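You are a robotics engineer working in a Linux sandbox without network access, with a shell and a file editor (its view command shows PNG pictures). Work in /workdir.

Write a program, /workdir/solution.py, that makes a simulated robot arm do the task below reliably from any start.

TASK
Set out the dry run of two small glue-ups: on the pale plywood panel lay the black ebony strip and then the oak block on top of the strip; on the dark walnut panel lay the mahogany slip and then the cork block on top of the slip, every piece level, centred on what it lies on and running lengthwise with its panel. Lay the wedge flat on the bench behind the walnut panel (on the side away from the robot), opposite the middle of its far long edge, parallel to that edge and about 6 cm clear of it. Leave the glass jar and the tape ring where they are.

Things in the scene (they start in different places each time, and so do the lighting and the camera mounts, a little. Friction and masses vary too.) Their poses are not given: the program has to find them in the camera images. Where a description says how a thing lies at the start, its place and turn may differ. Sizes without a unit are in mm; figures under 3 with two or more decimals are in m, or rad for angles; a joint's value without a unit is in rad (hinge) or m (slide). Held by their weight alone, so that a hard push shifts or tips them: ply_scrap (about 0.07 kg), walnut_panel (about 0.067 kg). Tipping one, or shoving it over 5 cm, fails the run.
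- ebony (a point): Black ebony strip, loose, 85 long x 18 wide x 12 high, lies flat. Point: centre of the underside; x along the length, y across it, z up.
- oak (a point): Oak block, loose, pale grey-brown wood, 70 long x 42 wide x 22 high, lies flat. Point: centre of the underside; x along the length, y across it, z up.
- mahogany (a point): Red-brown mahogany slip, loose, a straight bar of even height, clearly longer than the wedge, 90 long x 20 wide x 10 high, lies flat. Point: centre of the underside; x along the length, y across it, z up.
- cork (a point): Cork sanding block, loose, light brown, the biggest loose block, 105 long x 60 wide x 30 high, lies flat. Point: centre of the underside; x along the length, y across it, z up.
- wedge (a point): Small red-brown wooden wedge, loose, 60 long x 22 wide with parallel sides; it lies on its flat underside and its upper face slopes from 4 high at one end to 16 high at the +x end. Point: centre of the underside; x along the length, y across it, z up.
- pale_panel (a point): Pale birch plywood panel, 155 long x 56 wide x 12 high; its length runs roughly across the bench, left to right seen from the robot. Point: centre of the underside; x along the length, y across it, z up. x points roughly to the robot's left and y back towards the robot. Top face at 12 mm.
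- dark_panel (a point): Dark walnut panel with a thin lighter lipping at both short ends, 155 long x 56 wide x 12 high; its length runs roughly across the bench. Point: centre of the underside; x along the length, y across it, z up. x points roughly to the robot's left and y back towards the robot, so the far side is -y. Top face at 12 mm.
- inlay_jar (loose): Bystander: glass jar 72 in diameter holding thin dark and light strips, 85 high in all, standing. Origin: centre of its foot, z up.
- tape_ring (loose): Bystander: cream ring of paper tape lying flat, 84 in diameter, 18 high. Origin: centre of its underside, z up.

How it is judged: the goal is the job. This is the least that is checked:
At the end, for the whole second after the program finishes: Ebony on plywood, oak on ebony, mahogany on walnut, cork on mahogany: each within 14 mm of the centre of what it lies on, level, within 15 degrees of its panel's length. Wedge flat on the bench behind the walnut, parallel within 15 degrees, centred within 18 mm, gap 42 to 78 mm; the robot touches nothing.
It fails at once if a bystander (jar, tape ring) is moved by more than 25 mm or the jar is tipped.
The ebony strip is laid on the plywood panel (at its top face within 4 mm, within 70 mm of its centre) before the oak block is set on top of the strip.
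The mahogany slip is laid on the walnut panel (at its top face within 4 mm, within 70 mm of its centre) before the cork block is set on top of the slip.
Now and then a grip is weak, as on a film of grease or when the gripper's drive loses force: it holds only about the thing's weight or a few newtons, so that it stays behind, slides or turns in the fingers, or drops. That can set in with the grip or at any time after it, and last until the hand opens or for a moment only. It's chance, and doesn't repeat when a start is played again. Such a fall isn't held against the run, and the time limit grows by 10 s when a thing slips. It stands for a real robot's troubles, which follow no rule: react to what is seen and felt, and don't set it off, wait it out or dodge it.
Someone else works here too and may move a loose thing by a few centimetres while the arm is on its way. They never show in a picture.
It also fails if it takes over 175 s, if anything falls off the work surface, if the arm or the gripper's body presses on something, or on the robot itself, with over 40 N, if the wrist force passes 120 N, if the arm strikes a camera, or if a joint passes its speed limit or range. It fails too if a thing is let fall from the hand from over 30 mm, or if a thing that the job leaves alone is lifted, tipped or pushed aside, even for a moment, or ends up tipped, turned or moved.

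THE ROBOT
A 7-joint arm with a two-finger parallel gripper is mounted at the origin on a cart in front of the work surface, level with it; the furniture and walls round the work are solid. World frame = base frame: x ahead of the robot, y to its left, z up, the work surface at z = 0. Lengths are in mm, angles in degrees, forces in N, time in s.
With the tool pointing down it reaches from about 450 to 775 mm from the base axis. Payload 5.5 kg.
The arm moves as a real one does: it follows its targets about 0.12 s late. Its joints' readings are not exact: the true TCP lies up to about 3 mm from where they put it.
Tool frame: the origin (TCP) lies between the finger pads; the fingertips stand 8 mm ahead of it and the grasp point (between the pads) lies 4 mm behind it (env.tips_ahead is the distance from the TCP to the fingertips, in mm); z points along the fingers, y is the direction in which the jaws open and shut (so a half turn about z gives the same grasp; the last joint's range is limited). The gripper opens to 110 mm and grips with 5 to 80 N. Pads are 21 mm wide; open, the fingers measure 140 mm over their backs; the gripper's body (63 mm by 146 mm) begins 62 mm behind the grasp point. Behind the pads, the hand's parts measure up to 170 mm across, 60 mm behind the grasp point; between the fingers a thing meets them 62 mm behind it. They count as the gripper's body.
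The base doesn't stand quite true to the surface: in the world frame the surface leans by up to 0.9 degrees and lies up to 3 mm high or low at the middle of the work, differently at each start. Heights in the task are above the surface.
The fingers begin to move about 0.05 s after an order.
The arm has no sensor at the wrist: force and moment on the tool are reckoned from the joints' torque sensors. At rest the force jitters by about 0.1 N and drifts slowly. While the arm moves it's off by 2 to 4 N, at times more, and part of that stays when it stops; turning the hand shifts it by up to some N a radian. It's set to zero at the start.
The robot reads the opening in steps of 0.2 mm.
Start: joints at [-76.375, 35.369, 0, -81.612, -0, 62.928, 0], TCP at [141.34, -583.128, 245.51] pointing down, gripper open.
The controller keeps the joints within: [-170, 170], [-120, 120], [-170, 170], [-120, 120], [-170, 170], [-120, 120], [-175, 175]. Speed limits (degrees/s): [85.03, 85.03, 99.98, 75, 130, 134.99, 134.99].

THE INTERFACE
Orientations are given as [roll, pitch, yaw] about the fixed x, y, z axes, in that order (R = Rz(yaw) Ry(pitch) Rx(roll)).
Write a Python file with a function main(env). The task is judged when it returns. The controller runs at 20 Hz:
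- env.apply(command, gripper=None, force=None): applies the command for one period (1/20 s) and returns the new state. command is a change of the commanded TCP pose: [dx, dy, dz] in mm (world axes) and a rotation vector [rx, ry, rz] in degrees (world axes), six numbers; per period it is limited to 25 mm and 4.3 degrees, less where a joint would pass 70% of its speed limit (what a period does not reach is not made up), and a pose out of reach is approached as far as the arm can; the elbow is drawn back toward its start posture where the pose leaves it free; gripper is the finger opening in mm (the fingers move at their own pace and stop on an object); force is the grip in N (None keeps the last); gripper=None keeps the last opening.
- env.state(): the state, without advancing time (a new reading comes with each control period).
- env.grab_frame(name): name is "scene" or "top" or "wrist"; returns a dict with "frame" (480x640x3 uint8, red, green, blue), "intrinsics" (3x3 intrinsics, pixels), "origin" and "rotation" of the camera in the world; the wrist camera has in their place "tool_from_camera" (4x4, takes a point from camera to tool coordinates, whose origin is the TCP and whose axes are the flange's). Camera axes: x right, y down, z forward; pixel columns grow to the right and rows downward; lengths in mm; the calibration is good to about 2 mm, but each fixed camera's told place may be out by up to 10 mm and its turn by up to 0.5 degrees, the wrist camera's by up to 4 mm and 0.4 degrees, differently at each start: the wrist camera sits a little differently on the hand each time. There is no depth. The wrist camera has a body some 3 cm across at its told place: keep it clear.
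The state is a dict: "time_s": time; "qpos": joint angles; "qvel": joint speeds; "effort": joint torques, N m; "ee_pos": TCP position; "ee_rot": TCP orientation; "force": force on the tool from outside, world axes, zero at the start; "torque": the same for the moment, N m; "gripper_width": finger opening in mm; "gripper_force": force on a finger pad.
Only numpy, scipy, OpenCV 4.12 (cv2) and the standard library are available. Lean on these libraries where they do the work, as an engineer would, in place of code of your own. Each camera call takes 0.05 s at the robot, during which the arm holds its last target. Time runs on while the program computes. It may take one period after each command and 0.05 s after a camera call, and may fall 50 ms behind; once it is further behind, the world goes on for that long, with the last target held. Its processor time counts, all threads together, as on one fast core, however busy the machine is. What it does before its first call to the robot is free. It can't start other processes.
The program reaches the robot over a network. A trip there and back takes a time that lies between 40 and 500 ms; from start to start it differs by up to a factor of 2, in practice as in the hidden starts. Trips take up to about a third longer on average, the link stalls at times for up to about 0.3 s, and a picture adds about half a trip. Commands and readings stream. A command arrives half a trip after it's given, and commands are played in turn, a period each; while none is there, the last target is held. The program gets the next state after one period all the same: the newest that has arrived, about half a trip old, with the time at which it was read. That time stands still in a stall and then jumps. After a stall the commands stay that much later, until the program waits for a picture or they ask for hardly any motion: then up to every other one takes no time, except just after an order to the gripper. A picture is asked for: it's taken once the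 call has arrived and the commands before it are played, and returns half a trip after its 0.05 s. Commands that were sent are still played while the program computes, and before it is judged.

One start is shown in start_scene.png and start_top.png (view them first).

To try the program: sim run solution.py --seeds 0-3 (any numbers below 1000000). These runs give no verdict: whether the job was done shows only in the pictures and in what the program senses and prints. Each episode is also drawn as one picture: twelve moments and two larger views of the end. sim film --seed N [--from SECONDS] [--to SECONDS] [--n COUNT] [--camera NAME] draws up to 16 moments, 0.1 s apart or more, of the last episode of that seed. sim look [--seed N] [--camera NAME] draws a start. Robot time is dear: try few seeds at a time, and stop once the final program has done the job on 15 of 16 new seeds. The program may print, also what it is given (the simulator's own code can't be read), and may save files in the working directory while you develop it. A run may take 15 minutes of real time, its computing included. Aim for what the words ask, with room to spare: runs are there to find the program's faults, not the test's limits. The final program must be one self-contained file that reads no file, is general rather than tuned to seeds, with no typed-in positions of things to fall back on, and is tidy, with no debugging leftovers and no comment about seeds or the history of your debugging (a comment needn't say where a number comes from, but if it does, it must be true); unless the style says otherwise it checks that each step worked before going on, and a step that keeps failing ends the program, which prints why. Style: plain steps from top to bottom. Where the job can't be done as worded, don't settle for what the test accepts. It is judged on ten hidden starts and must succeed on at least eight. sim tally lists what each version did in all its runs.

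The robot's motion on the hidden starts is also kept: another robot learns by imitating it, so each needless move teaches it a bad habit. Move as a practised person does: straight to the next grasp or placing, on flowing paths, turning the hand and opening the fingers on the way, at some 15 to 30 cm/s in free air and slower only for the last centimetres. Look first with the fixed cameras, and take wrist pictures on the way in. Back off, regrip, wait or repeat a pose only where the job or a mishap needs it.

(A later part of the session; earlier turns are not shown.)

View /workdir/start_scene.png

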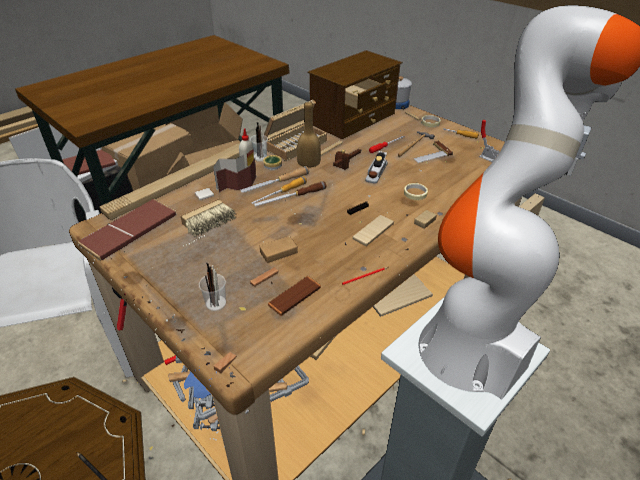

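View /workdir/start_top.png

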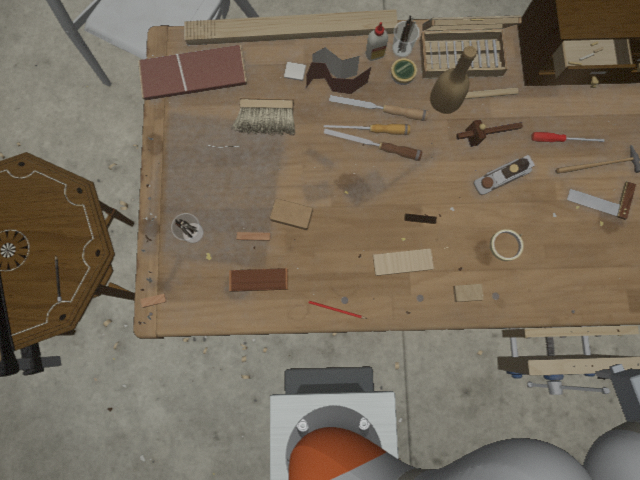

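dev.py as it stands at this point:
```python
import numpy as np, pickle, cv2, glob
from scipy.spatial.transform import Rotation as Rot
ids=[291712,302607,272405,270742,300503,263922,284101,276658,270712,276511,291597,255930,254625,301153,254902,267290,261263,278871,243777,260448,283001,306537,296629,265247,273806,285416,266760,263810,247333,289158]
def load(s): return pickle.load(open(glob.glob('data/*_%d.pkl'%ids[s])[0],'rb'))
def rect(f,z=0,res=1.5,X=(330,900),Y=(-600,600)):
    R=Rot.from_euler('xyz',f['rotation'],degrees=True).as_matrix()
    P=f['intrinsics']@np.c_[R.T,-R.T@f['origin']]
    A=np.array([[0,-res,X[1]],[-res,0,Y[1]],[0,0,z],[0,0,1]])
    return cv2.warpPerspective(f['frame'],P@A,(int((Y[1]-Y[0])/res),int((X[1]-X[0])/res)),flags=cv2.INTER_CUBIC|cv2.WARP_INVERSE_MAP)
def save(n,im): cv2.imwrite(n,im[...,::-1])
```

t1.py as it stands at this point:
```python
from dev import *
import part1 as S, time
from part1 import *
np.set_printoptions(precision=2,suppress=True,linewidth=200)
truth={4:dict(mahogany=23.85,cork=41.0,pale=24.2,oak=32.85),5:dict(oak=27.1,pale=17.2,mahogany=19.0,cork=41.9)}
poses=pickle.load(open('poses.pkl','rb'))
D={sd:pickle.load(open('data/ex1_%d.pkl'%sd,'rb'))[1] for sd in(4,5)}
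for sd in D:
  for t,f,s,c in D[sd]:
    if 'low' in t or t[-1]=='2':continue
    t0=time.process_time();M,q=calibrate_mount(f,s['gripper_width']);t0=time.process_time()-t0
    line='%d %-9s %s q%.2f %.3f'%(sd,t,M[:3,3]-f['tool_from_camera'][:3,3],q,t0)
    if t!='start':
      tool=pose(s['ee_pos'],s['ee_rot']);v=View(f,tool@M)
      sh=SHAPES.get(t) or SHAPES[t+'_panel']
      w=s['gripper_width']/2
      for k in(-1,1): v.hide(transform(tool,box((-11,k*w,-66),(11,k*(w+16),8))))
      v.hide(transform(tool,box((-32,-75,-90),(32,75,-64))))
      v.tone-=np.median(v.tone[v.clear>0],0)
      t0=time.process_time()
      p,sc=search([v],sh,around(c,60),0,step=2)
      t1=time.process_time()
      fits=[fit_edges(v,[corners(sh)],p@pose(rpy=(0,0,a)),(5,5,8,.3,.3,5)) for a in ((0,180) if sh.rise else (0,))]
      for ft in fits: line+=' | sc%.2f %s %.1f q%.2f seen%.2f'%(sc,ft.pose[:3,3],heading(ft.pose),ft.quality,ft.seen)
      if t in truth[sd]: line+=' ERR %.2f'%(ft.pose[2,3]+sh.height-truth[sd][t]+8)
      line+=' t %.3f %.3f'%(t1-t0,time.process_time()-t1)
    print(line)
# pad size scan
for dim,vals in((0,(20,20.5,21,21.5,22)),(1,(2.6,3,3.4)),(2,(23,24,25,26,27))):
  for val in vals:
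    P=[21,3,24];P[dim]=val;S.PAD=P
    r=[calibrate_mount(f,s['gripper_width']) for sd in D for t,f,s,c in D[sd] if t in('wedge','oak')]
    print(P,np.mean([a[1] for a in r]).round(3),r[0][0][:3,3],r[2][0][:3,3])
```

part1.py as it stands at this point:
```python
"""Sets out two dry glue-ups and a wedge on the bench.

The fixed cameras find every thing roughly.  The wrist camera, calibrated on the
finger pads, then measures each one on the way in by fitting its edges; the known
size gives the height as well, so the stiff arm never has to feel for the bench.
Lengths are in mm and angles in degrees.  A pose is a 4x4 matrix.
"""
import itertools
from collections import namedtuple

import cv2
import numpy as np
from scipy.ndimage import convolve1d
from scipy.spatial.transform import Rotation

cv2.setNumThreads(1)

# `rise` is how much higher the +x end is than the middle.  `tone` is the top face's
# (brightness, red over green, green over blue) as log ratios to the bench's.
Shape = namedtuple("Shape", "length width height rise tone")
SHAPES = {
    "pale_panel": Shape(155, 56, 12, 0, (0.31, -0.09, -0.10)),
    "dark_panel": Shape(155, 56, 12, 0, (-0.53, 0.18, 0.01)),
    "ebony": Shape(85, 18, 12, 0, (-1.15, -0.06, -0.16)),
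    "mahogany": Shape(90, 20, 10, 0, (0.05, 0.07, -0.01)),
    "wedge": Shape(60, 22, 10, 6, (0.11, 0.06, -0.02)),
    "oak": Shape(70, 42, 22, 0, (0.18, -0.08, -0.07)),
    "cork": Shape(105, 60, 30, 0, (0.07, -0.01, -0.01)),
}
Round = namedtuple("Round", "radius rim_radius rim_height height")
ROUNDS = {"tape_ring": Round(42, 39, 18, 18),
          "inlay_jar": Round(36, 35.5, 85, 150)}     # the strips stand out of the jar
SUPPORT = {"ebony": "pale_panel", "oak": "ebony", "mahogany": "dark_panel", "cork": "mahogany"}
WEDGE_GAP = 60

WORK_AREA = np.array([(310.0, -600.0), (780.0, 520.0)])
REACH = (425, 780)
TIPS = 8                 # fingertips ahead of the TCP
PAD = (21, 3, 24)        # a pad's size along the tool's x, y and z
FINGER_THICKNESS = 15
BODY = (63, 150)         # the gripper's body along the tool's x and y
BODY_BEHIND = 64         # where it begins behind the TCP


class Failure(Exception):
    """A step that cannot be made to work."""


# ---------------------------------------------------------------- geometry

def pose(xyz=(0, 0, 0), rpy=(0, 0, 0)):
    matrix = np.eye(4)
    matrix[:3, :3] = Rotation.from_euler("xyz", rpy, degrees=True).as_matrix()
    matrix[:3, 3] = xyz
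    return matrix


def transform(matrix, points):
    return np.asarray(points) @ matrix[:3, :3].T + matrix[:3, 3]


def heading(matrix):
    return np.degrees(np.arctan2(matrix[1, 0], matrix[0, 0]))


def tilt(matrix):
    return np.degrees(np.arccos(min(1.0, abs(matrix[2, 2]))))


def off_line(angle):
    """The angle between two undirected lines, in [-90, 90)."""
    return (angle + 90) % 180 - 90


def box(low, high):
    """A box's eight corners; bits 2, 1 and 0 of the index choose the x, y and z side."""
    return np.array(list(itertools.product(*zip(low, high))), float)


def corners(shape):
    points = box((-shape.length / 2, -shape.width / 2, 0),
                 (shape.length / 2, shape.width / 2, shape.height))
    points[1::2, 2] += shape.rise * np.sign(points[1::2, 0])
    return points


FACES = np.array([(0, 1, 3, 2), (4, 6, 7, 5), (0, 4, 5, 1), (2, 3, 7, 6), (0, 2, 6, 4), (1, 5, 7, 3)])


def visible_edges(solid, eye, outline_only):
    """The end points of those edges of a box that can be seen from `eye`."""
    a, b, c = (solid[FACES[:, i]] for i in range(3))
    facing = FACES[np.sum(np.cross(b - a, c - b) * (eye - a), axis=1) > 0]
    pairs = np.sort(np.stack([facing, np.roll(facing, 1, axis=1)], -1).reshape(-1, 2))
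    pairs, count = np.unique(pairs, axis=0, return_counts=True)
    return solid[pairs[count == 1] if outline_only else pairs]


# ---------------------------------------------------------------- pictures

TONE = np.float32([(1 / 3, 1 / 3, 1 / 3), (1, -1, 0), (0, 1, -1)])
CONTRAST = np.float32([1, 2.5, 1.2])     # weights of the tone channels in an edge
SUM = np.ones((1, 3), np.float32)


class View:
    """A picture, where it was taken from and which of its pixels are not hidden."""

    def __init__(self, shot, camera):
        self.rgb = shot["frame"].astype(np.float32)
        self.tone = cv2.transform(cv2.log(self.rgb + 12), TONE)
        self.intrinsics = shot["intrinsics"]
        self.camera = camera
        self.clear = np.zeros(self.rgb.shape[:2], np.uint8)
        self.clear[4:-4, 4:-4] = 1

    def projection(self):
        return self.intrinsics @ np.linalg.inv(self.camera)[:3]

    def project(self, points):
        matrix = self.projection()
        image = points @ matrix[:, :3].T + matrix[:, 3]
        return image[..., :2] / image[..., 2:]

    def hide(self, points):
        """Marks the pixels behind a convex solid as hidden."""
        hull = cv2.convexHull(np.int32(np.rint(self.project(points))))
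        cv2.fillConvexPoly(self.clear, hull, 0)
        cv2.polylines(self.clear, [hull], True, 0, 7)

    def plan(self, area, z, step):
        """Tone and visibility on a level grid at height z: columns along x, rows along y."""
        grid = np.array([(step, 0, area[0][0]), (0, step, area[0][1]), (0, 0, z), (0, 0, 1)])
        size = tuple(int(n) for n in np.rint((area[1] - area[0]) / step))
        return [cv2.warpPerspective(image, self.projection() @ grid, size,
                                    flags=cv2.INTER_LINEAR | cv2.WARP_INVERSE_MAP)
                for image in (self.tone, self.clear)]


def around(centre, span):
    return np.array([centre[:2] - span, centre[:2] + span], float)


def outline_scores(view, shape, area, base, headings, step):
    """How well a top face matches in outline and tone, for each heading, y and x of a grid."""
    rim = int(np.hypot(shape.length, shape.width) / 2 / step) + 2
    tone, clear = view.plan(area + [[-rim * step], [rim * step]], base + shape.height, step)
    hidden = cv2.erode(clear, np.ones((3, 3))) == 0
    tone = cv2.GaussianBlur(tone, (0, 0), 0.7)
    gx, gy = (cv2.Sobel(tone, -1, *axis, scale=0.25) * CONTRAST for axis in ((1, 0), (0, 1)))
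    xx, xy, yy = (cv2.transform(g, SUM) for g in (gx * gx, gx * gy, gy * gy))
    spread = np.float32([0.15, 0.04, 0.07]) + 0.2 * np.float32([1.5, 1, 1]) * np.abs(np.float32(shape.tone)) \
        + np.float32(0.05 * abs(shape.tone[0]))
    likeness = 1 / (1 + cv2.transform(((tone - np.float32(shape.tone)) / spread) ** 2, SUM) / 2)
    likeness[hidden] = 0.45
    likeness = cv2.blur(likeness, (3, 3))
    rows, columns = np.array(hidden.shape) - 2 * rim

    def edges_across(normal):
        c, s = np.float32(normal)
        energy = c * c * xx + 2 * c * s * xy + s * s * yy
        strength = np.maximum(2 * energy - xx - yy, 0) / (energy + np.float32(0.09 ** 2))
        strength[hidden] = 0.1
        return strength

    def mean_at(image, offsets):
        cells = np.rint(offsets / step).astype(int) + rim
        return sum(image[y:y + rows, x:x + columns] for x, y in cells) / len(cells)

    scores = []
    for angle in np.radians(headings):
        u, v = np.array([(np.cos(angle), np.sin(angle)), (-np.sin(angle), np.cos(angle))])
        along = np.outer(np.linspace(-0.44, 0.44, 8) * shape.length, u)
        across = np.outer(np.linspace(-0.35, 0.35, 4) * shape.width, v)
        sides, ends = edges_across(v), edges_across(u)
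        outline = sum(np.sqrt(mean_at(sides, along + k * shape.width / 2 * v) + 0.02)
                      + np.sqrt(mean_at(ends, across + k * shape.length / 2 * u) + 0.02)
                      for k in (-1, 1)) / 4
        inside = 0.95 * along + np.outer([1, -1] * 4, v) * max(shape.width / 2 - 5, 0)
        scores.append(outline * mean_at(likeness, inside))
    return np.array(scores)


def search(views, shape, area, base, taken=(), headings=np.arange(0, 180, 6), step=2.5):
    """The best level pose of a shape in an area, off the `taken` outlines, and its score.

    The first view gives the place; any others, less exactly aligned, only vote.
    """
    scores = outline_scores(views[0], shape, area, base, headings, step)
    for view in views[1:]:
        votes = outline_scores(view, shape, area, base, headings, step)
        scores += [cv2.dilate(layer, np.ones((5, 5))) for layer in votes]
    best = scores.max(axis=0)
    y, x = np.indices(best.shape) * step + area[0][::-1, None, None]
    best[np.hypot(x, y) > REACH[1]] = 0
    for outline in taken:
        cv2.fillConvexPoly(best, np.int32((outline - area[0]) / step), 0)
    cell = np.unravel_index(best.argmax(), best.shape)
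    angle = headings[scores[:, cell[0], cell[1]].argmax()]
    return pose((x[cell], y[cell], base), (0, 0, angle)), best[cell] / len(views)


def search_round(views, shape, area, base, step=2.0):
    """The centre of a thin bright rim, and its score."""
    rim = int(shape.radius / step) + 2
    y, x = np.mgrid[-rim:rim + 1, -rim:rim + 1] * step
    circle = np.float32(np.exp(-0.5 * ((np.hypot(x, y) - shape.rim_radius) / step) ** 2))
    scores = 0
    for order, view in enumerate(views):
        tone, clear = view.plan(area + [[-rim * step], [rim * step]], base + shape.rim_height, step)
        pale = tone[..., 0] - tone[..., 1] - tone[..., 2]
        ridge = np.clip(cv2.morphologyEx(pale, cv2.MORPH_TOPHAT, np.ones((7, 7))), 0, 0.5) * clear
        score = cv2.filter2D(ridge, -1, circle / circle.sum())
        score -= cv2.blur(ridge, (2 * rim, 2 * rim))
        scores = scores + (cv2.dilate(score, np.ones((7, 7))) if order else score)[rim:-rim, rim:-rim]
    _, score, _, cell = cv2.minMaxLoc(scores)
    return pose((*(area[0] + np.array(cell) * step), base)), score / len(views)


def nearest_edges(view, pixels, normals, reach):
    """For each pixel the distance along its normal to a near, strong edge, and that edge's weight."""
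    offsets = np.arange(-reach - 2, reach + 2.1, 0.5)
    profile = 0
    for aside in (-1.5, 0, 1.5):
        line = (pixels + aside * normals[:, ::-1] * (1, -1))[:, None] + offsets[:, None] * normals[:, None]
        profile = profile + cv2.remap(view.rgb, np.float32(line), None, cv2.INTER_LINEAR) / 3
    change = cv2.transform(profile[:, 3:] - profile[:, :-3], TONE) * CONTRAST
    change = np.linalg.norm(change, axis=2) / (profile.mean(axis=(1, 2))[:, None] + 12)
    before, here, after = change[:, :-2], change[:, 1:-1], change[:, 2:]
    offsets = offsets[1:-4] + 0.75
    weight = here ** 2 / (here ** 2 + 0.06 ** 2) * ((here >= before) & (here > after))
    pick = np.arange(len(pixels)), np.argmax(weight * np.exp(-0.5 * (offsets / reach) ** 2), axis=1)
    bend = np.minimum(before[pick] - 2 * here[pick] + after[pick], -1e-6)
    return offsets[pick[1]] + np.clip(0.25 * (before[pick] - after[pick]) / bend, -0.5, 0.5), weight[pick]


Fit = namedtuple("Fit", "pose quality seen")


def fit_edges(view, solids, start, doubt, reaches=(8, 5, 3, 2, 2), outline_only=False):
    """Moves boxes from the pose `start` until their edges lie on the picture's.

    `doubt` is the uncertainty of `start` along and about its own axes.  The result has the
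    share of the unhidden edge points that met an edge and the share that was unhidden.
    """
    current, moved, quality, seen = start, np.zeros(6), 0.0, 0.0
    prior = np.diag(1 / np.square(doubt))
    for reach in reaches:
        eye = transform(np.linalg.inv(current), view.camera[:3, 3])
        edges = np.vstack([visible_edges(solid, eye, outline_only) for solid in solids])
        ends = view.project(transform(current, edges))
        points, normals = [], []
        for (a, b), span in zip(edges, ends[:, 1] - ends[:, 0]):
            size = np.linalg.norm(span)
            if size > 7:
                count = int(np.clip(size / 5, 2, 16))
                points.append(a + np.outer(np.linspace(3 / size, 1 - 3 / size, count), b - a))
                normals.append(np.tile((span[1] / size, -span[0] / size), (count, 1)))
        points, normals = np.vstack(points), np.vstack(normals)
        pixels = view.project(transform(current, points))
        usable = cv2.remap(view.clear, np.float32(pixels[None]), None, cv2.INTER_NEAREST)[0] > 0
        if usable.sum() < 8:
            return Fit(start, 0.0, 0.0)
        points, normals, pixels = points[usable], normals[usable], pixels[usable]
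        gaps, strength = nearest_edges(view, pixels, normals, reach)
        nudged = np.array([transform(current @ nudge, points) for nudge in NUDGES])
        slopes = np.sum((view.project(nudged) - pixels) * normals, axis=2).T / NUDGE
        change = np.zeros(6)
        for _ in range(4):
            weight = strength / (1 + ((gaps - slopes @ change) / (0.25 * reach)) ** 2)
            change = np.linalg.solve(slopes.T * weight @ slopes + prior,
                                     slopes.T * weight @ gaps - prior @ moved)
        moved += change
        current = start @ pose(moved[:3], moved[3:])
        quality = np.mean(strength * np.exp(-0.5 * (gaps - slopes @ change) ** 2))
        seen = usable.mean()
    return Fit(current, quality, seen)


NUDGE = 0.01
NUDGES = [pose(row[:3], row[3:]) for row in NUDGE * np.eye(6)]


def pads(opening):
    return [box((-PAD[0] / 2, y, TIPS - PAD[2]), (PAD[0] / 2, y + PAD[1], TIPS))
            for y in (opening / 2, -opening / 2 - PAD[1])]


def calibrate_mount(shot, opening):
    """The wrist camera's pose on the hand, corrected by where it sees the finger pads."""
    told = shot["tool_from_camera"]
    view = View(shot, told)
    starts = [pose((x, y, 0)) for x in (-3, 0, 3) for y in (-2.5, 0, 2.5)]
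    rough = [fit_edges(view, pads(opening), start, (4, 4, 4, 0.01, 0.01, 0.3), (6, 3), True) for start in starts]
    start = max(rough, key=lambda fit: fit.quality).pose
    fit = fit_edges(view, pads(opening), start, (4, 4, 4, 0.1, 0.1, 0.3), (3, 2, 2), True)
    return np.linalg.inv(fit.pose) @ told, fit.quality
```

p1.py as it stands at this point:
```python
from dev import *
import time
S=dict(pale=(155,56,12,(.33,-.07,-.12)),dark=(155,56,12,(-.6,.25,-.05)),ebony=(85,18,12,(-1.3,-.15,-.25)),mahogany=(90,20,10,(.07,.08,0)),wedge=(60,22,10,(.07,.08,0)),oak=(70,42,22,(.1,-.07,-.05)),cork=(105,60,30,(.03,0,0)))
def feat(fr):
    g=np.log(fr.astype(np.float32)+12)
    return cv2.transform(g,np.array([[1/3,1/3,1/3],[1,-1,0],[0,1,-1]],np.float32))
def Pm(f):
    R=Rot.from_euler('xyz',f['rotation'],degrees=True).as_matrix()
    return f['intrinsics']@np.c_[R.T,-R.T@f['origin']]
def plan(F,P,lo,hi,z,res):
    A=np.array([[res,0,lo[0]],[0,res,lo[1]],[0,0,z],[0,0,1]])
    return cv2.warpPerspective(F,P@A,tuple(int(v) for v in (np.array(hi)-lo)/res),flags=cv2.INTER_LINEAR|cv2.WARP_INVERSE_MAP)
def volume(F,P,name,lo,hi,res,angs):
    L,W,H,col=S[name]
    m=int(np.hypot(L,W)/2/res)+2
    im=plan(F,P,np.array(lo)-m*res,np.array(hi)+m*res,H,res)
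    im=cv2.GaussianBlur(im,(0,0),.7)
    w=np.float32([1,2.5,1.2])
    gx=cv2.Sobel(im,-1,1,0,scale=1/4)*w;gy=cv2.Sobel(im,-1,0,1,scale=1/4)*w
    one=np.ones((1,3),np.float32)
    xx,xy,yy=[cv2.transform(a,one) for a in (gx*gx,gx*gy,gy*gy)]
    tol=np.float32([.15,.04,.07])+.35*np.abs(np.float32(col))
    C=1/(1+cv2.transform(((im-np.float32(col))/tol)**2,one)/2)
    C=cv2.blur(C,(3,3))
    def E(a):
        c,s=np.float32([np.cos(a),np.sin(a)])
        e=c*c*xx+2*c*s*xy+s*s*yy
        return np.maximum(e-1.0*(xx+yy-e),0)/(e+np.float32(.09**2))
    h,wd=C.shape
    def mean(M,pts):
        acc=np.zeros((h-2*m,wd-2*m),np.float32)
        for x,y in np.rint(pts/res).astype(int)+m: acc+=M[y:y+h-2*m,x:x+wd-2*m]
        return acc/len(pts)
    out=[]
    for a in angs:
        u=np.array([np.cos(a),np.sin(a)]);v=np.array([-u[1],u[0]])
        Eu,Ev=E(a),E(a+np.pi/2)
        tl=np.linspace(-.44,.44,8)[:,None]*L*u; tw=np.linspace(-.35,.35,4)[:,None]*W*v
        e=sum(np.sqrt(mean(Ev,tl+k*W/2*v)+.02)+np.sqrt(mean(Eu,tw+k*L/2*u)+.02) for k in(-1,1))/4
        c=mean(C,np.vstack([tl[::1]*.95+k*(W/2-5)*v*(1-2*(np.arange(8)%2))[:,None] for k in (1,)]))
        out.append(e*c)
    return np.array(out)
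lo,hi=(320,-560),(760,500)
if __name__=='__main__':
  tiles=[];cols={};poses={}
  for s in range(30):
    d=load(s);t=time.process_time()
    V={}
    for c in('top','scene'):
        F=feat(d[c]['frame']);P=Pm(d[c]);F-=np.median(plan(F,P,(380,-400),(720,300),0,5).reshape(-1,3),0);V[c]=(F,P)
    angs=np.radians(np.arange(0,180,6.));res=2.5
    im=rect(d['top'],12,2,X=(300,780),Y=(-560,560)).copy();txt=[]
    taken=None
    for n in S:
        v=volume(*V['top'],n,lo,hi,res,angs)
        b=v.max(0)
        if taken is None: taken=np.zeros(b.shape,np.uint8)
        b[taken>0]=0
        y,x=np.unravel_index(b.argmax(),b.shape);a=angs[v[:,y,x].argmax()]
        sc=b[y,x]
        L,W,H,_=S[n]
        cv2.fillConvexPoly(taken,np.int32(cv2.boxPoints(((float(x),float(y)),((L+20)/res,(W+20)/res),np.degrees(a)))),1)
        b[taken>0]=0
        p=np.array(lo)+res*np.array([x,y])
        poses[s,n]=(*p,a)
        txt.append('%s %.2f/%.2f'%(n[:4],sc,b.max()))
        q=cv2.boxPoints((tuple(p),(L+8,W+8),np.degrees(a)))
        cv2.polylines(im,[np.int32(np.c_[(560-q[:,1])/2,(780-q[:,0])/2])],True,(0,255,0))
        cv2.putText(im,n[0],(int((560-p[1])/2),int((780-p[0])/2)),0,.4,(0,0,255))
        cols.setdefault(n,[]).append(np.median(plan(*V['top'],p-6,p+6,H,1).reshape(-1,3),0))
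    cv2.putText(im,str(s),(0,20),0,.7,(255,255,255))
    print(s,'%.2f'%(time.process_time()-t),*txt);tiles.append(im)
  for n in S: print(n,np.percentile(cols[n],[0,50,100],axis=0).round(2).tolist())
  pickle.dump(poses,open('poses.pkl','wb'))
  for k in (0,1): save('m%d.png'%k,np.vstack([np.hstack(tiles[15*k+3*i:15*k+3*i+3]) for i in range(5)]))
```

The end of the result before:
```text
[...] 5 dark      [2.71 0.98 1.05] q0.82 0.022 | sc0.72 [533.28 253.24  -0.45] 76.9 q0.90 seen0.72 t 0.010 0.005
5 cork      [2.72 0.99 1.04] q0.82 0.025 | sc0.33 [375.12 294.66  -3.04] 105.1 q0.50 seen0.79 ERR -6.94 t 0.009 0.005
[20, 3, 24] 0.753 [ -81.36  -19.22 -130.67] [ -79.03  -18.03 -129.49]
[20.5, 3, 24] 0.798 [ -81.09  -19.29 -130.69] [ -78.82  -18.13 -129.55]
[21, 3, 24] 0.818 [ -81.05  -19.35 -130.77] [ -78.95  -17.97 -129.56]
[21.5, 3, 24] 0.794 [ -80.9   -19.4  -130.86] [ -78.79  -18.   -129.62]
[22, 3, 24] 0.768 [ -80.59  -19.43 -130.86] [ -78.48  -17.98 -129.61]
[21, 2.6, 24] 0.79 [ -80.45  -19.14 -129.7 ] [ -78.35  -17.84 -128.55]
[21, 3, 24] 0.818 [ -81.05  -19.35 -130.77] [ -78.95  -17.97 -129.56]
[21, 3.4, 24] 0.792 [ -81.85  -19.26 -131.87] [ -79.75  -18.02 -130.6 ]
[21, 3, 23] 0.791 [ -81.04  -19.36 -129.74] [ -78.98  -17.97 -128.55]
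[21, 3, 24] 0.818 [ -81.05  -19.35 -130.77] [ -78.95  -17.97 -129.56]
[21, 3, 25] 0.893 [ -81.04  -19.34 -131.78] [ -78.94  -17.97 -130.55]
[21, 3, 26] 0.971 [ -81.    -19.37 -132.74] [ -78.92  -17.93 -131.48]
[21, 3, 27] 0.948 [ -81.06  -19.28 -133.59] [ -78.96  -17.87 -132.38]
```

```bash
cd /workdir; sed -i 's/PAD = (21, 3, 24)/PAD = (21, 3, 26)/' part1.py; cat >> dev.py <<'E'
def overlay(v,solids,T,zoom=3,size=(620,760),outline=False):
    import part1 as S
    eye=S.transform(np.linalg.inv(T),v.camera[:3,3])
    E=v.project(S.transform(T,np.vstack([S.visible_edges(s,eye,outline) for s in solids])))
    c=np.rint(E.reshape(-1,2).mean(0)-np.array(size)/2/zoom)
    A=np.array([[zoom,0,-c[0]*zoom],[0,zoom,-c[1]*zoom]],float)
    im=cv2.warpAffine(v.rgb.astype(np.uint8),A,size,flags=cv2.INTER_CUBIC)
    for a,b in (E-c)*zoom:
        for t in np.linspace(0,1,int(np.linalg.norm(a-b)/14)+2): cv2.circle(im,tuple(int(x) for x in np.rint((a+t*(b-a))*8)),9,(0,255,0),-1,cv2.LINE_AA,3)
    return im
E
python3 - <<'E'
s=open('/workdir/t1.py').read()
s=s.replace("    print(line)","      if t in('oak','cork','mahogany'): ims.append(overlay(v,[corners(sh)],ft.pose))\n    print(line)").replace("for sd in D:\n  for","ims=[]\nfor sd in D:\n  for").replace("P=[21,3,24]","P=[21,3,26]").replace("(23,24,25,26,27)","(25.5,26.5)")
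s+="save('m0.png',np.vstack([np.hstack(ims[:3]),np.hstack(ims[3:])]))\n"
open('/workdir/t1.py','w').write(s)
E
OMP_NUM_THREADS=1 python3 t1.py
```

View /workdir/m0.png

```text
4 start     [ 0.8  -0.59 -2.05] q0.93 0.032
4 mahogany  [ 0.67 -0.41 -2.13] q0.97 0.027 | sc0.77 [ 464.96 -362.41    4.39] 100.1 q0.91 seen1.00 ERR -1.46 t 0.010 0.005
4 wedge     [ 0.67 -0.41 -2.13] q0.97 0.027 | sc0.70 [ 673.98 -168.22    4.3 ] 81.4 q0.93 seen1.00 | sc0.70 [ 674.71 -166.8     1.95] -101.7 q0.59 seen1.00 t 0.008 0.010
4 dark      [ 0.67 -0.42 -2.12] q0.97 0.023 | sc0.62 [ 458.6  -166.68    3.71] 81.4 q0.95 seen0.69 t 0.011 0.005
4 cork      [ 0.67 -0.41 -2.13] q0.97 0.024 | sc0.62 [699.08  28.61  -1.67] 89.4 q0.73 seen0.84 ERR -4.67 t 0.009 0.005
4 pale      [ 0.66 -0.41 -2.12] q0.97 0.023 | sc0.72 [468.77 121.23   3.16] 78.9 q0.93 seen0.75 ERR -1.04 t 0.010 0.005
4 oak       [ 0.66 -0.41 -2.13] q0.97 0.023 | sc0.62 [683.99 189.51   1.6 ] 113.9 q0.87 seen1.00 ERR -1.25 t 0.009 0.007
4 ebony     [ 0.67 -0.41 -2.13] q0.96 0.027 | sc0.69 [455.2  377.27   2.68] 85.5 q0.82 seen1.00 t 0.009 0.006
5 start     [ 2.75  1.12 -0.79] q0.94 0.025
5 oak       [ 2.76  1.03 -0.87] q0.97 0.025 | sc0.88 [ 546.15 -254.89   -4.63] 80.4 q0.89 seen1.00 ERR -1.73 t 0.009 0.006
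5 pale      [ 2.76  1.02 -0.87] q0.97 0.027 | sc0.72 [ 393.39 -225.39   -3.91] 84.1 q0.93 seen0.69 ERR -1.11 t 0.011 0.005
5 ebony     [ 2.75  1.03 -0.88] q0.97 0.025 | sc0.82 [ 687.44 -174.85   -2.59] 94.7 q0.84 seen1.00 t 0.009 0.005
5 mahogany  [ 2.76  1.03 -0.87] q0.97 0.026 | sc0.80 [636.06  53.75  -2.53] 77.6 q0.82 seen1.00 ERR -3.53 t 0.009 0.005
5 wedge     [ 2.74  1.02 -0.89] q0.97 0.022 | sc0.59 [678.95 185.48   1.06] 116.0 q0.82 seen1.00 | sc0.59 [678.89 185.65   0.79] -66.4 q0.57 seen1.00 t 0.008 0.009
5 dark      [ 2.75  1.02 -0.88] q0.97 0.027 | sc0.72 [532.22 248.36   1.32] 76.9 q0.96 seen0.72 t 0.011 0.005
5 cork      [ 2.76  1.03 -0.88] q0.97 0.023 | sc0.33 [374.1  299.05  -1.72] 105.1 q0.64 seen0.76 ERR -5.62 t 0.010 0.006
[20, 3, 26] 0.88 [ -80.78  -19.24 -132.75] [ -78.58  -18.16 -131.53]
[20.5, 3, 26] 0.946 [ -80.99  -19.32 -132.7 ] [ -78.79  -18.07 -131.48]
[21, 3, 26] 0.971 [ -81.    -19.37 -132.74] [ -78.92  -17.93 -131.48]
[21.5, 3, 26] 0.938 [ -81.04  -19.33 -132.8 ] [ -78.97  -17.96 -131.56]
[22, 3, 26] 0.854 [ -81.32  -19.27 -132.8 ] [ -79.28  -18.05 -131.53]
[21, 2.6, 26] 0.918 [ -80.49  -19.13 -131.78] [ -78.39  -17.81 -130.61]
[21, 3, 26] 0.971 [ -81.    -19.37 -132.74] [ -78.92  -17.93 -131.48]
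[21, 3.4, 26] 0.871 [ -81.71  -19.36 -133.72] [ -79.59  -18.13 -132.52]
[21, 3, 25.5] 0.941 [ -81.04  -19.34 -132.29] [ -78.93  -17.96 -131.04]
[21, 3, 26.5] 0.973 [ -81.01  -19.36 -133.15] [ -78.95  -17.89 -131.91]
```

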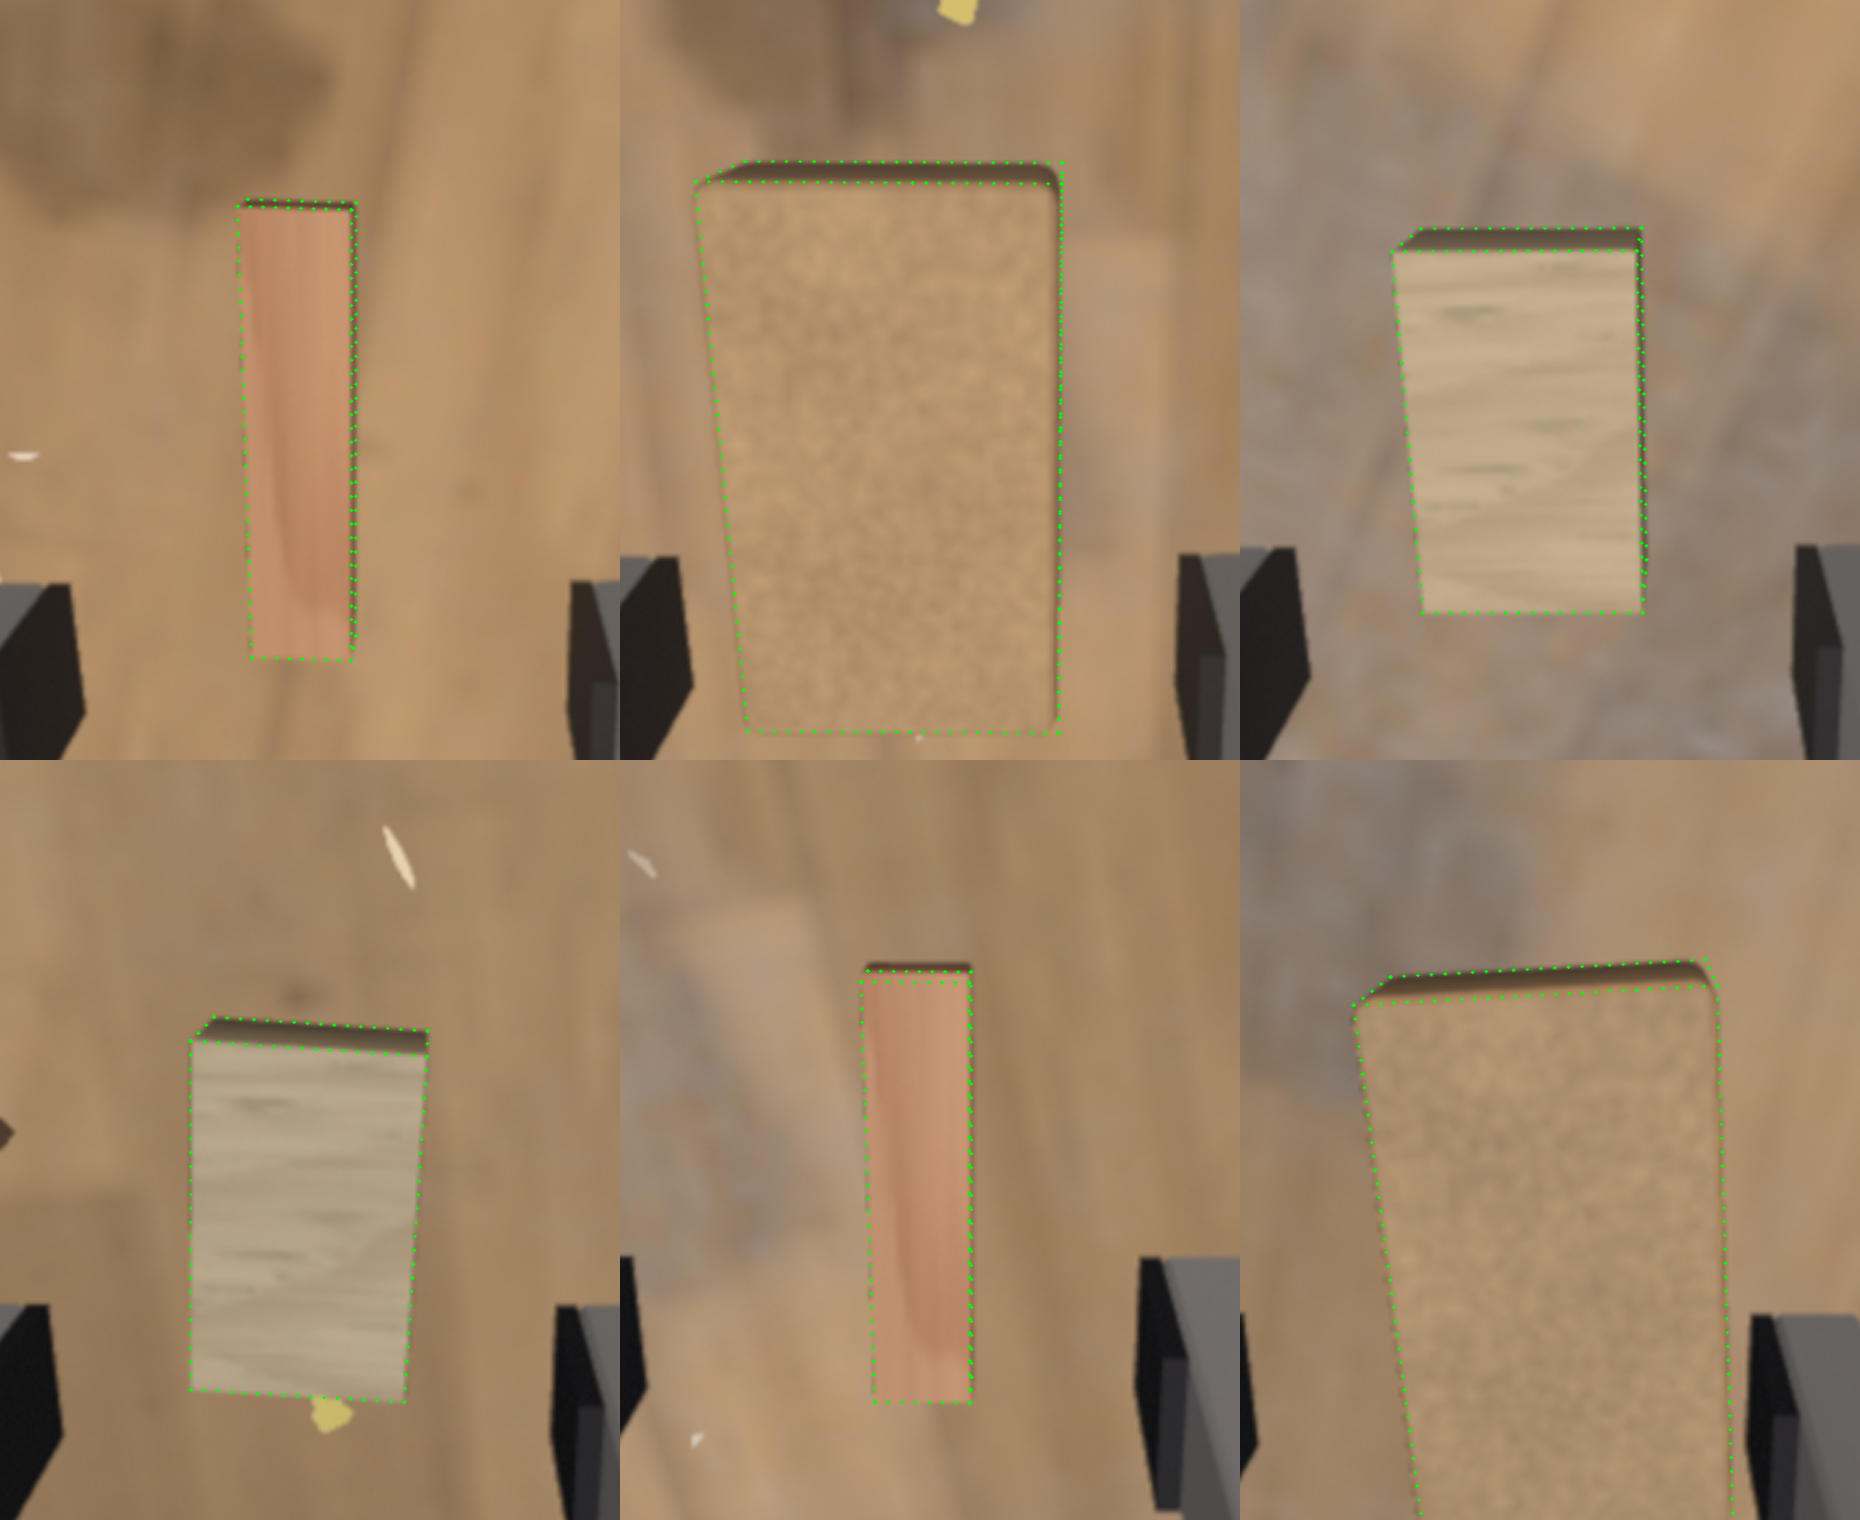

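```bash
cd /workdir; python3 - <<'E'
s=open('part1.py').read()
i=s.index("def pads(opening)")
s=s[:i]+'''def fit_best(view, solids, start, doubt, outline_only=False):
    """Like fit_edges, but also tries nearby starts, as close parallel edges are easily confused."""
    first = fit_edges(view, solids, start, doubt, (8, 5), outline_only).pose
    jog = np.minimum(doubt[:3], (2.5, 1, 3))
    starts = [first @ pose(jog * k) for k in [(0, 0, 0), (1, 1, 1), (1, -1, -1), (-1, 1, -1), (-1, -1, 1),
                                               (1, 0, 0), (-1, 0, 0)]]
    fits = [fit_edges(view, solids, start, doubt, (3, 2), outline_only, guess) for guess in starts]
    best = max(fits, key=lambda fit: fit.quality)
    return fit_edges(view, solids, start, doubt, (2, 2), outline_only, best.pose)


def fit_thing(view, name, start, doubt):
    """Fits a piece or panel by the edges that show on it."""
    shape = SHAPES[name]
    solids = [corners(shape)]
    if name == "cork":
        solids[0][:, :2] -= CORK_ROUNDING * np.sign(solids[0][:, :2])
    if name == "dark_panel":
        solids.append(corners(shape._replace(length=shape.length - 2 * LIPPING)))
    return fit_best(view, solids, start, doubt, outline_only=name == "ebony")


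def calibrate_mount(shot, opening):
    """The wrist camera's pose on the hand, corrected by where it sees the finger pads."""
    told = shot["tool_from_camera"]
    pads = [box((-PAD[0] / 2, y, PAD_END - PAD[2]), (PAD[0] / 2, y + PAD[1], PAD_END))
            for y in (opening / 2, -opening / 2 - PAD[1])]
    fit = fit_best(View(shot, told), pads, np.eye(4), (4, 4, 4, 0.1, 0.1, 0.3), outline_only=True)
    return np.linalg.inv(fit.pose) @ told, fit.quality
'''
s=s.replace("reaches=(8, 5, 3, 2, 2), outline_only=False):","reaches, outline_only, guess=None):")
s=s.replace('''    current, moved, quality, seen = start, np.zeros(6), 0.0, 0.0
''','''    current, quality, seen = start if guess is None else guess, 0.0, 0.0
    offset = np.linalg.inv(start) @ current
    moved = np.r_[offset[:3, 3], Rotation.from_matrix(offset[:3, :3]).as_euler("xyz", degrees=True)]
''')
s=s.replace("FINGER_THICKNESS =","PAD_END = 6.8            # where the pads seem to end, for heights by sight to agree with touch\nFINGER_THICKNESS =")
s=s.replace("WEDGE_GAP = 60","WEDGE_GAP = 60\nLIPPING = 4              # width of the walnut panel's lipping\nCORK_ROUNDING = 0.9      # the cork's rounded edges show this far inside its size")
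open('part1.py','w').write(s)
t=open('t1.py').read()
t=t.replace("fit_edges(v,[corners(sh)],","fit_thing(v,t if t in SHAPES else t+'_panel',").replace("('oak','cork','mahogany')","('dark','cork','ebony')")
t=t[:t.index('# pad size')]+t[t.index("save('m0"):]
t=t.replace("    print(line)","""      if t=='dark':
        for S.LIPPING in (3,3.5,5,6,4.5,4): line+=' %.2f'%fit_thing(v,'dark_panel',p,(5,5,8,.3,.3,5)).quality
    print(line)""")
open('t1.py','w').write(t)
E
OMP_NUM_THREADS=1 python3 t1.py
cat > t2.py <<'E'
from dev import *
from part1 import *
import time
tiles=[]
for s in range(30):
    d=load(s);t=time.process_time()
    V=[View(d[c],pose(d[c]['origin'],d[c]['rotation'])) for c in('top','scene')]
    for v in V: v.tone-=np.median(v.plan(np.array([(380,-400),(720,300)]),0,8)[0],axis=(0,1))
    off=[search([V[0]],SHAPES[n],WORK_AREA,0,step=3)[0][:3,3]-search([V[1]],SHAPES[n],WORK_AREA,0,step=3)[0][:3,3] for n in('pale_panel','dark_panel')]
    V[1].camera[:3,3]+=np.mean(off,0)
    txt=[str(np.round(off)[:,:2].tolist())];taken=[];T={}
    im=rect(d['top'],12,2,X=(300,780),Y=(-560,560)).copy()
    def draw(q,c=(0,255,0)):cv2.polylines(im,[np.int32(np.c_[(560-q[:,1])/2,(780-q[:,0])/2])],True,c)
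    for n,sh in ROUNDS.items():
        p,sc=search_round(V,sh,WORK_AREA,0);T[n]=p
        a=np.linspace(0,6.28,24);q=p[:2,3]+sh.radius*np.c_[np.cos(a),np.sin(a)];taken.append(q);draw(q)
        txt.append('%s %.2f/%.2f'%(n[:4],sc,0))
    for n,sh in SHAPES.items():
        p,sc=search(V,sh,WORK_AREA,0,taken,step=3);T[n]=p
        q=transform(p,corners(sh._replace(length=sh.length+20,width=sh.width+20))[[0,2,6,4]])[:,:2];taken.append(q);draw(q)
        txt.append('%s %.2f/%.2f'%(n[:4],sc,search(V,sh,WORK_AREA,0,taken,step=3)[1]))
    p=T['dark_panel'];k=np.sign(p[0,1]);g=p@pose((0,99*k,0));q=transform(g,corners(SHAPES['wedge'])[[0,2,6,4]])[:,:2];draw(q,(255,0,0))
    cl=[-cv2.pointPolygonTest(np.float32(q),tuple(T[n][:2,3]),True)-ROUNDS[n].radius for n in ROUNDS]
    print(s,'%.2f'%(time.process_time()-t),*txt,np.round(cl));tiles.append(im)
save('m1.png',cv2.resize(np.vstack([np.hstack(tiles[4*i:4*i+4]) for i in range(7)]),None,fx=.85,fy=.85,interpolation=cv2.INTER_AREA))
E
OMP_NUM_THREADS=1 python3 t2.py
```

```text
4 start     [ 0.76 -0.45 -3.26] q0.93 0.024
4 mahogany  [ 0.62 -0.28 -3.34] q0.97 0.020 | sc0.76 [ 464.95 -363.77    7.62] 100.2 q0.80 seen1.00 ERR 1.77 t 0.008 0.015
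4 wedge     [ 0.63 -0.28 -3.33] q0.97 0.019 | sc0.69 [ 673.99 -168.23    5.52] 81.5 q0.94 seen1.00 | sc0.69 [ 675.5  -161.27    4.92] -102.1 q0.60 seen1.00 t 0.007 0.029
4 dark      [ 0.63 -0.28 -3.33] q0.97 0.018 | sc0.61 [ 458.74 -165.78    4.97] 81.5 q0.83 seen0.72 t 0.010 0.026 0.70 0.70 0.70 0.70 0.91 0.83
4 cork      [ 0.62 -0.28 -3.34] q0.97 0.020 | sc0.62 [699.08  27.42   2.1 ] 89.9 q0.73 seen0.82 ERR -0.90 t 0.008 0.015
4 pale      [ 0.61 -0.27 -3.33] q0.97 0.019 | sc0.71 [468.78 121.22   4.34] 79.0 q0.93 seen0.75 ERR 0.14 t 0.009 0.013
4 oak       [ 0.62 -0.28 -3.33] q0.97 0.017 | sc0.62 [684.   189.5    2.79] 114.0 q0.87 seen1.00 ERR -0.06 t 0.007 0.016
4 ebony     [ 0.63 -0.28 -3.34] q0.96 0.019 | sc0.68 [455.31 377.38   3.57] 85.6 q0.98 seen1.00 t 0.007 0.013
5 start     [ 2.76  1.05 -1.99] q0.94 0.018
5 oak       [ 2.78  0.96 -2.07] q0.97 0.018 | sc0.88 [ 546.15 -254.89   -3.45] 80.3 q0.89 seen1.00 ERR -0.55 t 0.007 0.015
5 pale      [ 2.78  0.96 -2.07] q0.97 0.019 | sc0.72 [ 393.39 -225.39   -2.73] 84.1 q0.93 seen0.69 ERR 0.07 t 0.009 0.013
5 ebony     [ 2.77  0.96 -2.08] q0.97 0.018 | sc0.82 [ 687.63 -174.56   -2.  ] 94.8 q0.97 seen1.00 t 0.007 0.012
5 mahogany  [ 2.78  0.97 -2.07] q0.97 0.019 | sc0.76 [635.26  51.3    2.29] 77.5 q0.87 seen1.00 ERR 1.29 t 0.008 0.014
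5 wedge     [ 2.76  0.96 -2.09] q0.97 0.016 | sc0.59 [679.25 183.96   4.56] 116.0 q0.83 seen1.00 | sc0.59 [678.87 185.89   1.19] -66.4 q0.57 seen1.00 t 0.007 0.028
5 dark      [ 2.77  0.96 -2.07] q0.97 0.019 | sc0.72 [532.24 248.48   2.61] 76.9 q0.74 seen0.72 t 0.009 0.018 0.70 0.70 0.93 0.79 0.86 0.74
5 cork      [ 2.78  0.96 -2.08] q0.97 0.017 | sc0.34 [374.54 297.81   2.52] 105.3 q0.65 seen0.75 ERR -1.38 t 0.008 0.015
0 1.18 [[18.0, 6.0], [18.0, -3.0]] tape 0.25/0.00 inla 0.15/0.00 pale 0.85/0.38 dark 0.86/0.31 ebon 0.73/0.36 maho 0.72/0.41 wedg 0.68/0.37 oak 0.78/0.33 cork 0.71/0.47 [117. 100.]
1 1.14 [[-9.0, 0.0], [-9.0, 3.0]] tape 0.27/0.00 inla 0.16/0.00 pale 0.83/0.33 dark 0.70/0.31 ebon 0.61/0.30 maho 0.67/0.43 wedg 0.67/0.38 oak 0.81/0.33 cork 0.65/0.49 [473. 458.]
2 1.15 [[18.0, -12.0], [18.0, -30.0]] tape 0.24/0.00 inla 0.15/0.00 pale 0.79/0.35 dark 0.78/0.28 ebon 0.60/0.35 maho 0.71/0.44 wedg 0.66/0.38 oak 0.78/0.33 cork 0.59/0.56 [95. 91.]
3 1.15 [[-3.0, -12.0], [-3.0, -15.0]] tape 0.30/0.00 inla 0.16/0.00 pale 0.78/0.33 dark 0.78/0.31 ebon 0.62/0.38 maho 0.69/0.44 wedg 0.63/0.35 oak 0.80/0.35 cork 0.79/0.46 [496. 482.]
4 1.19 [[-6.0, 6.0], [-6.0, 9.0]] tape 0.29/0.00 inla 0.16/0.00 pale 0.85/0.34 dark 0.85/0.33 ebon 0.81/0.32 maho 0.74/0.46 wedg 0.69/0.36 oak 0.78/0.32 cork 0.67/0.46 [88. 72.]
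5 1.22 [[-9.0, 3.0], [-6.0, -3.0]] tape 0.30/0.00 inla 0.17/0.00 pale 0.84/0.35 dark 0.80/0.29 ebon 0.64/0.30 maho 0.71/0.39 wedg 0.70/0.36 oak 0.83/0.33 cork 0.71/0.52 [539. 529.]
6 1.19 [[-21.0, -6.0], [-15.0, -6.0]] tape 0.28/0.00 inla 0.15/0.00 pale 0.79/0.33 dark 0.74/0.30 ebon 0.73/0.33 maho 0.71/0.45 wedg 0.73/0.35 oak 0.81/0.35 cork 0.73/0.45 [87. 77.]
7 1.26 [[15.0, -6.0], [12.0, -12.0]] tape 0.30/0.00 inla 0.15/0.00 pale 0.86/0.32 dark 0.86/0.31 ebon 0.85/0.34 maho 0.75/0.47 wedg 0.62/0.41 oak 0.84/0.33 cork 0.68/0.49 [369. 357.]
8 1.29 [[-9.0, 9.0], [-12.0, 6.0]] tape 0.30/0.00 inla 0.16/0.00 pale 0.85/0.38 dark 0.80/0.31 ebon 0.85/0.41 maho 0.71/0.44 wedg 0.61/0.36 oak 0.82/0.37 cork 0.69/0.46 [132. 125.]
9 1.36 [[15.0, -9.0], [15.0, -3.0]] tape 0.29/0.00 inla 0.16/0.00 pale 0.83/0.32 dark 0.72/0.30 ebon 0.64/0.33 maho 0.73/0.40 wedg 0.71/0.40 oak 0.82/0.35 cork 0.70/0.46 [514. 498.]
10 1.31 [[-3.0, 0.0], [0.0, 0.0]] tape 0.26/0.00 inla 0.16/0.00 pale 0.80/0.32 dark 0.80/0.29 ebon 0.79/0.32 maho 0.71/0.43 wedg 0.63/0.35 oak 0.77/0.38 cork 0.73/0.46 [99. 87.]
11 1.32 [[-6.0, -6.0], [-6.0, 0.0]] tape 0.24/0.00 inla 0.15/0.00 pale 0.85/0.32 dark 0.78/0.29 ebon 0.60/0.34 maho 0.77/0.46 wedg 0.65/0.36 oak 0.75/0.38 cork 0.66/0.46 [78. 62.]
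12 1.32 [[-3.0, 15.0], [-3.0, 6.0]] tape 0.27/0.00 inla 0.16/0.00 pale 0.84/0.35 dark 0.78/0.32 ebon 0.78/0.37 maho 0.74/0.45 wedg 0.63/0.35 oak 0.83/0.35 cork 0.66/0.47 [423. 411.]
13 1.39 [[15.0, 12.0], [12.0, 6.0]] tape 0.28/0.00 inla 0.16/0.00 pale 0.84/0.33 dark 0.79/0.28 ebon 0.56/0.34 maho 0.71/0.39 wedg 0.65/0.36 oak 0.82/0.33 cork 0.69/0.45 [323. 313.]
14 1.33 [[-3.0, -3.0], [0.0, -6.0]] tape 0.28/0.00 inla 0.16/0.00 pale 0.80/0.31 dark 0.85/0.37 ebon 0.74/0.34 maho 0.78/0.44 wedg 0.67/0.34 oak 0.71/0.30 cork 0.62/0.47 [402. 390.]
15 1.37 [[15.0, 3.0], [21.0, -6.0]] tape 0.28/0.00 inla 0.15/0.00 pale 0.82/0.45 dark 0.72/0.27 ebon 0.33/0.30 maho 0.72/0.45 wedg 0.71/0.35 oak 0.82/0.35 cork 0.73/0.49 [-11. -22.]
16 1.34 [[0.0, -27.0], [0.0, -27.0]] tape 0.31/0.00 inla 0.17/0.00 pale 0.80/0.32 dark 0.75/0.27 ebon 0.64/0.37 maho 0.76/0.44 wedg 0.62/0.39 oak 0.79/0.34 cork 0.71/0.47 [386. 372.]
17 1.25 [[-21.0, 0.0], [-21.0, -3.0]] tape 0.27/0.00 inla 0.16/0.00 pale 0.82/0.35 dark 0.73/0.28 ebon 0.57/0.31 maho 0.67/0.42 wedg 0.71/0.36 oak 0.82/0.31 cork 0.73/0.49 [110.  97.]
18 1.27 [[9.0, 6.0], [6.0, 3.0]] tape 0.28/0.00 inla 0.16/0.00 pale 0.82/0.33 dark 0.81/0.33 ebon 0.71/0.33 maho 0.74/0.48 wedg 0.70/0.36 oak 0.76/0.33 cork 0.74/0.48 [366. 356.]
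19 1.29 [[15.0, 0.0], [15.0, -3.0]] tape 0.27/0.00 inla 0.16/0.00 pale 0.87/0.34 dark 0.73/0.29 ebon 0.62/0.32 maho 0.67/0.53 wedg 0.66/0.36 oak 0.79/0.38 cork 0.73/0.47 [318. 311.]
20 1.30 [[-3.0, 9.0], [-3.0, 3.0]] tape 0.26/0.00 inla 0.14/0.00 pale 0.79/0.36 dark 0.84/0.29 ebon 0.62/0.28 maho 0.65/0.41 wedg 0.72/0.35 oak 0.76/0.30 cork 0.68/0.48 [400. 384.]
21 1.30 [[3.0, 15.0], [3.0, 12.0]] tape 0.29/0.00 inla 0.15/0.00 pale 0.80/0.37 dark 0.76/0.30 ebon 0.57/0.40 maho 0.70/0.41 wedg 0.70/0.34 oak 0.78/0.35 cork 0.68/0.49 [242. 185.]
22 1.28 [[12.0, -18.0], [18.0, -15.0]] tape 0.29/0.00 inla 0.15/0.00 pale 0.86/0.37 dark 0.82/0.34 ebon 0.76/0.40 maho 0.79/0.43 wedg 0.69/0.35 oak 0.85/0.32 cork 0.69/0.49 [305. 294.]
23 1.26 [[6.0, -9.0], [3.0, -3.0]] tape 0.22/0.00 inla 0.15/0.00 pale 0.81/0.40 dark 0.85/0.29 ebon 0.65/0.35 maho 0.58/0.50 wedg 0.71/0.37 oak 0.77/0.37 cork 0.58/0.46 [107.  96.]
24 1.29 [[-9.0, 6.0], [-12.0, 6.0]] tape 0.29/0.00 inla 0.16/0.00 pale 0.83/0.34 dark 0.73/0.27 ebon 0.56/0.32 maho 0.74/0.43 wedg 0.68/0.35 oak 0.80/0.32 cork 0.66/0.47 [355. 344.]
25 1.34 [[3.0, 0.0], [6.0, 6.0]] tape 0.27/0.00 inla 0.16/0.00 pale 0.79/0.33 dark 0.72/0.31 ebon 0.61/0.28 maho 0.70/0.44 wedg 0.71/0.34 oak 0.84/0.32 cork 0.69/0.52 [103.  88.]
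26 1.41 [[-3.0, -15.0], [-9.0, -15.0]] tape 0.25/0.00 inla 0.15/0.00 pale 0.84/0.32 dark 0.73/0.34 ebon 0.55/0.28 maho 0.67/0.40 wedg 0.70/0.36 oak 0.79/0.34 cork 0.73/0.50 [164. 153.]
27 1.34 [[3.0, -9.0], [-3.0, -9.0]] tape 0.31/0.00 inla 0.16/0.00 pale 0.82/0.35 dark 0.80/0.28 ebon 0.64/0.34 maho 0.75/0.44 wedg 0.64/0.37 oak 0.82/0.33 cork 0.69/0.47 [402. 347.]
28 1.29 [[12.0, -3.0], [18.0, -9.0]] tape 0.27/0.00 inla 0.14/0.00 pale 0.84/0.37 dark 0.85/0.35 ebon 0.83/0.35 maho 0.79/0.43 wedg 0.65/0.34 oak 0.83/0.34 cork 0.65/0.49 [238. 230.]
29 1.26 [[-15.0, 12.0], [-18.0, 24.0]] tape 0.28/0.00 inla 0.16/0.00 pale 0.85/0.37 dark 0.74/0.32 ebon 0.61/0.28 maho 0.67/0.45 wedg 0.64/0.40 oak 0.82/0.32 cork 0.77/0.45 [101.  96.]
```

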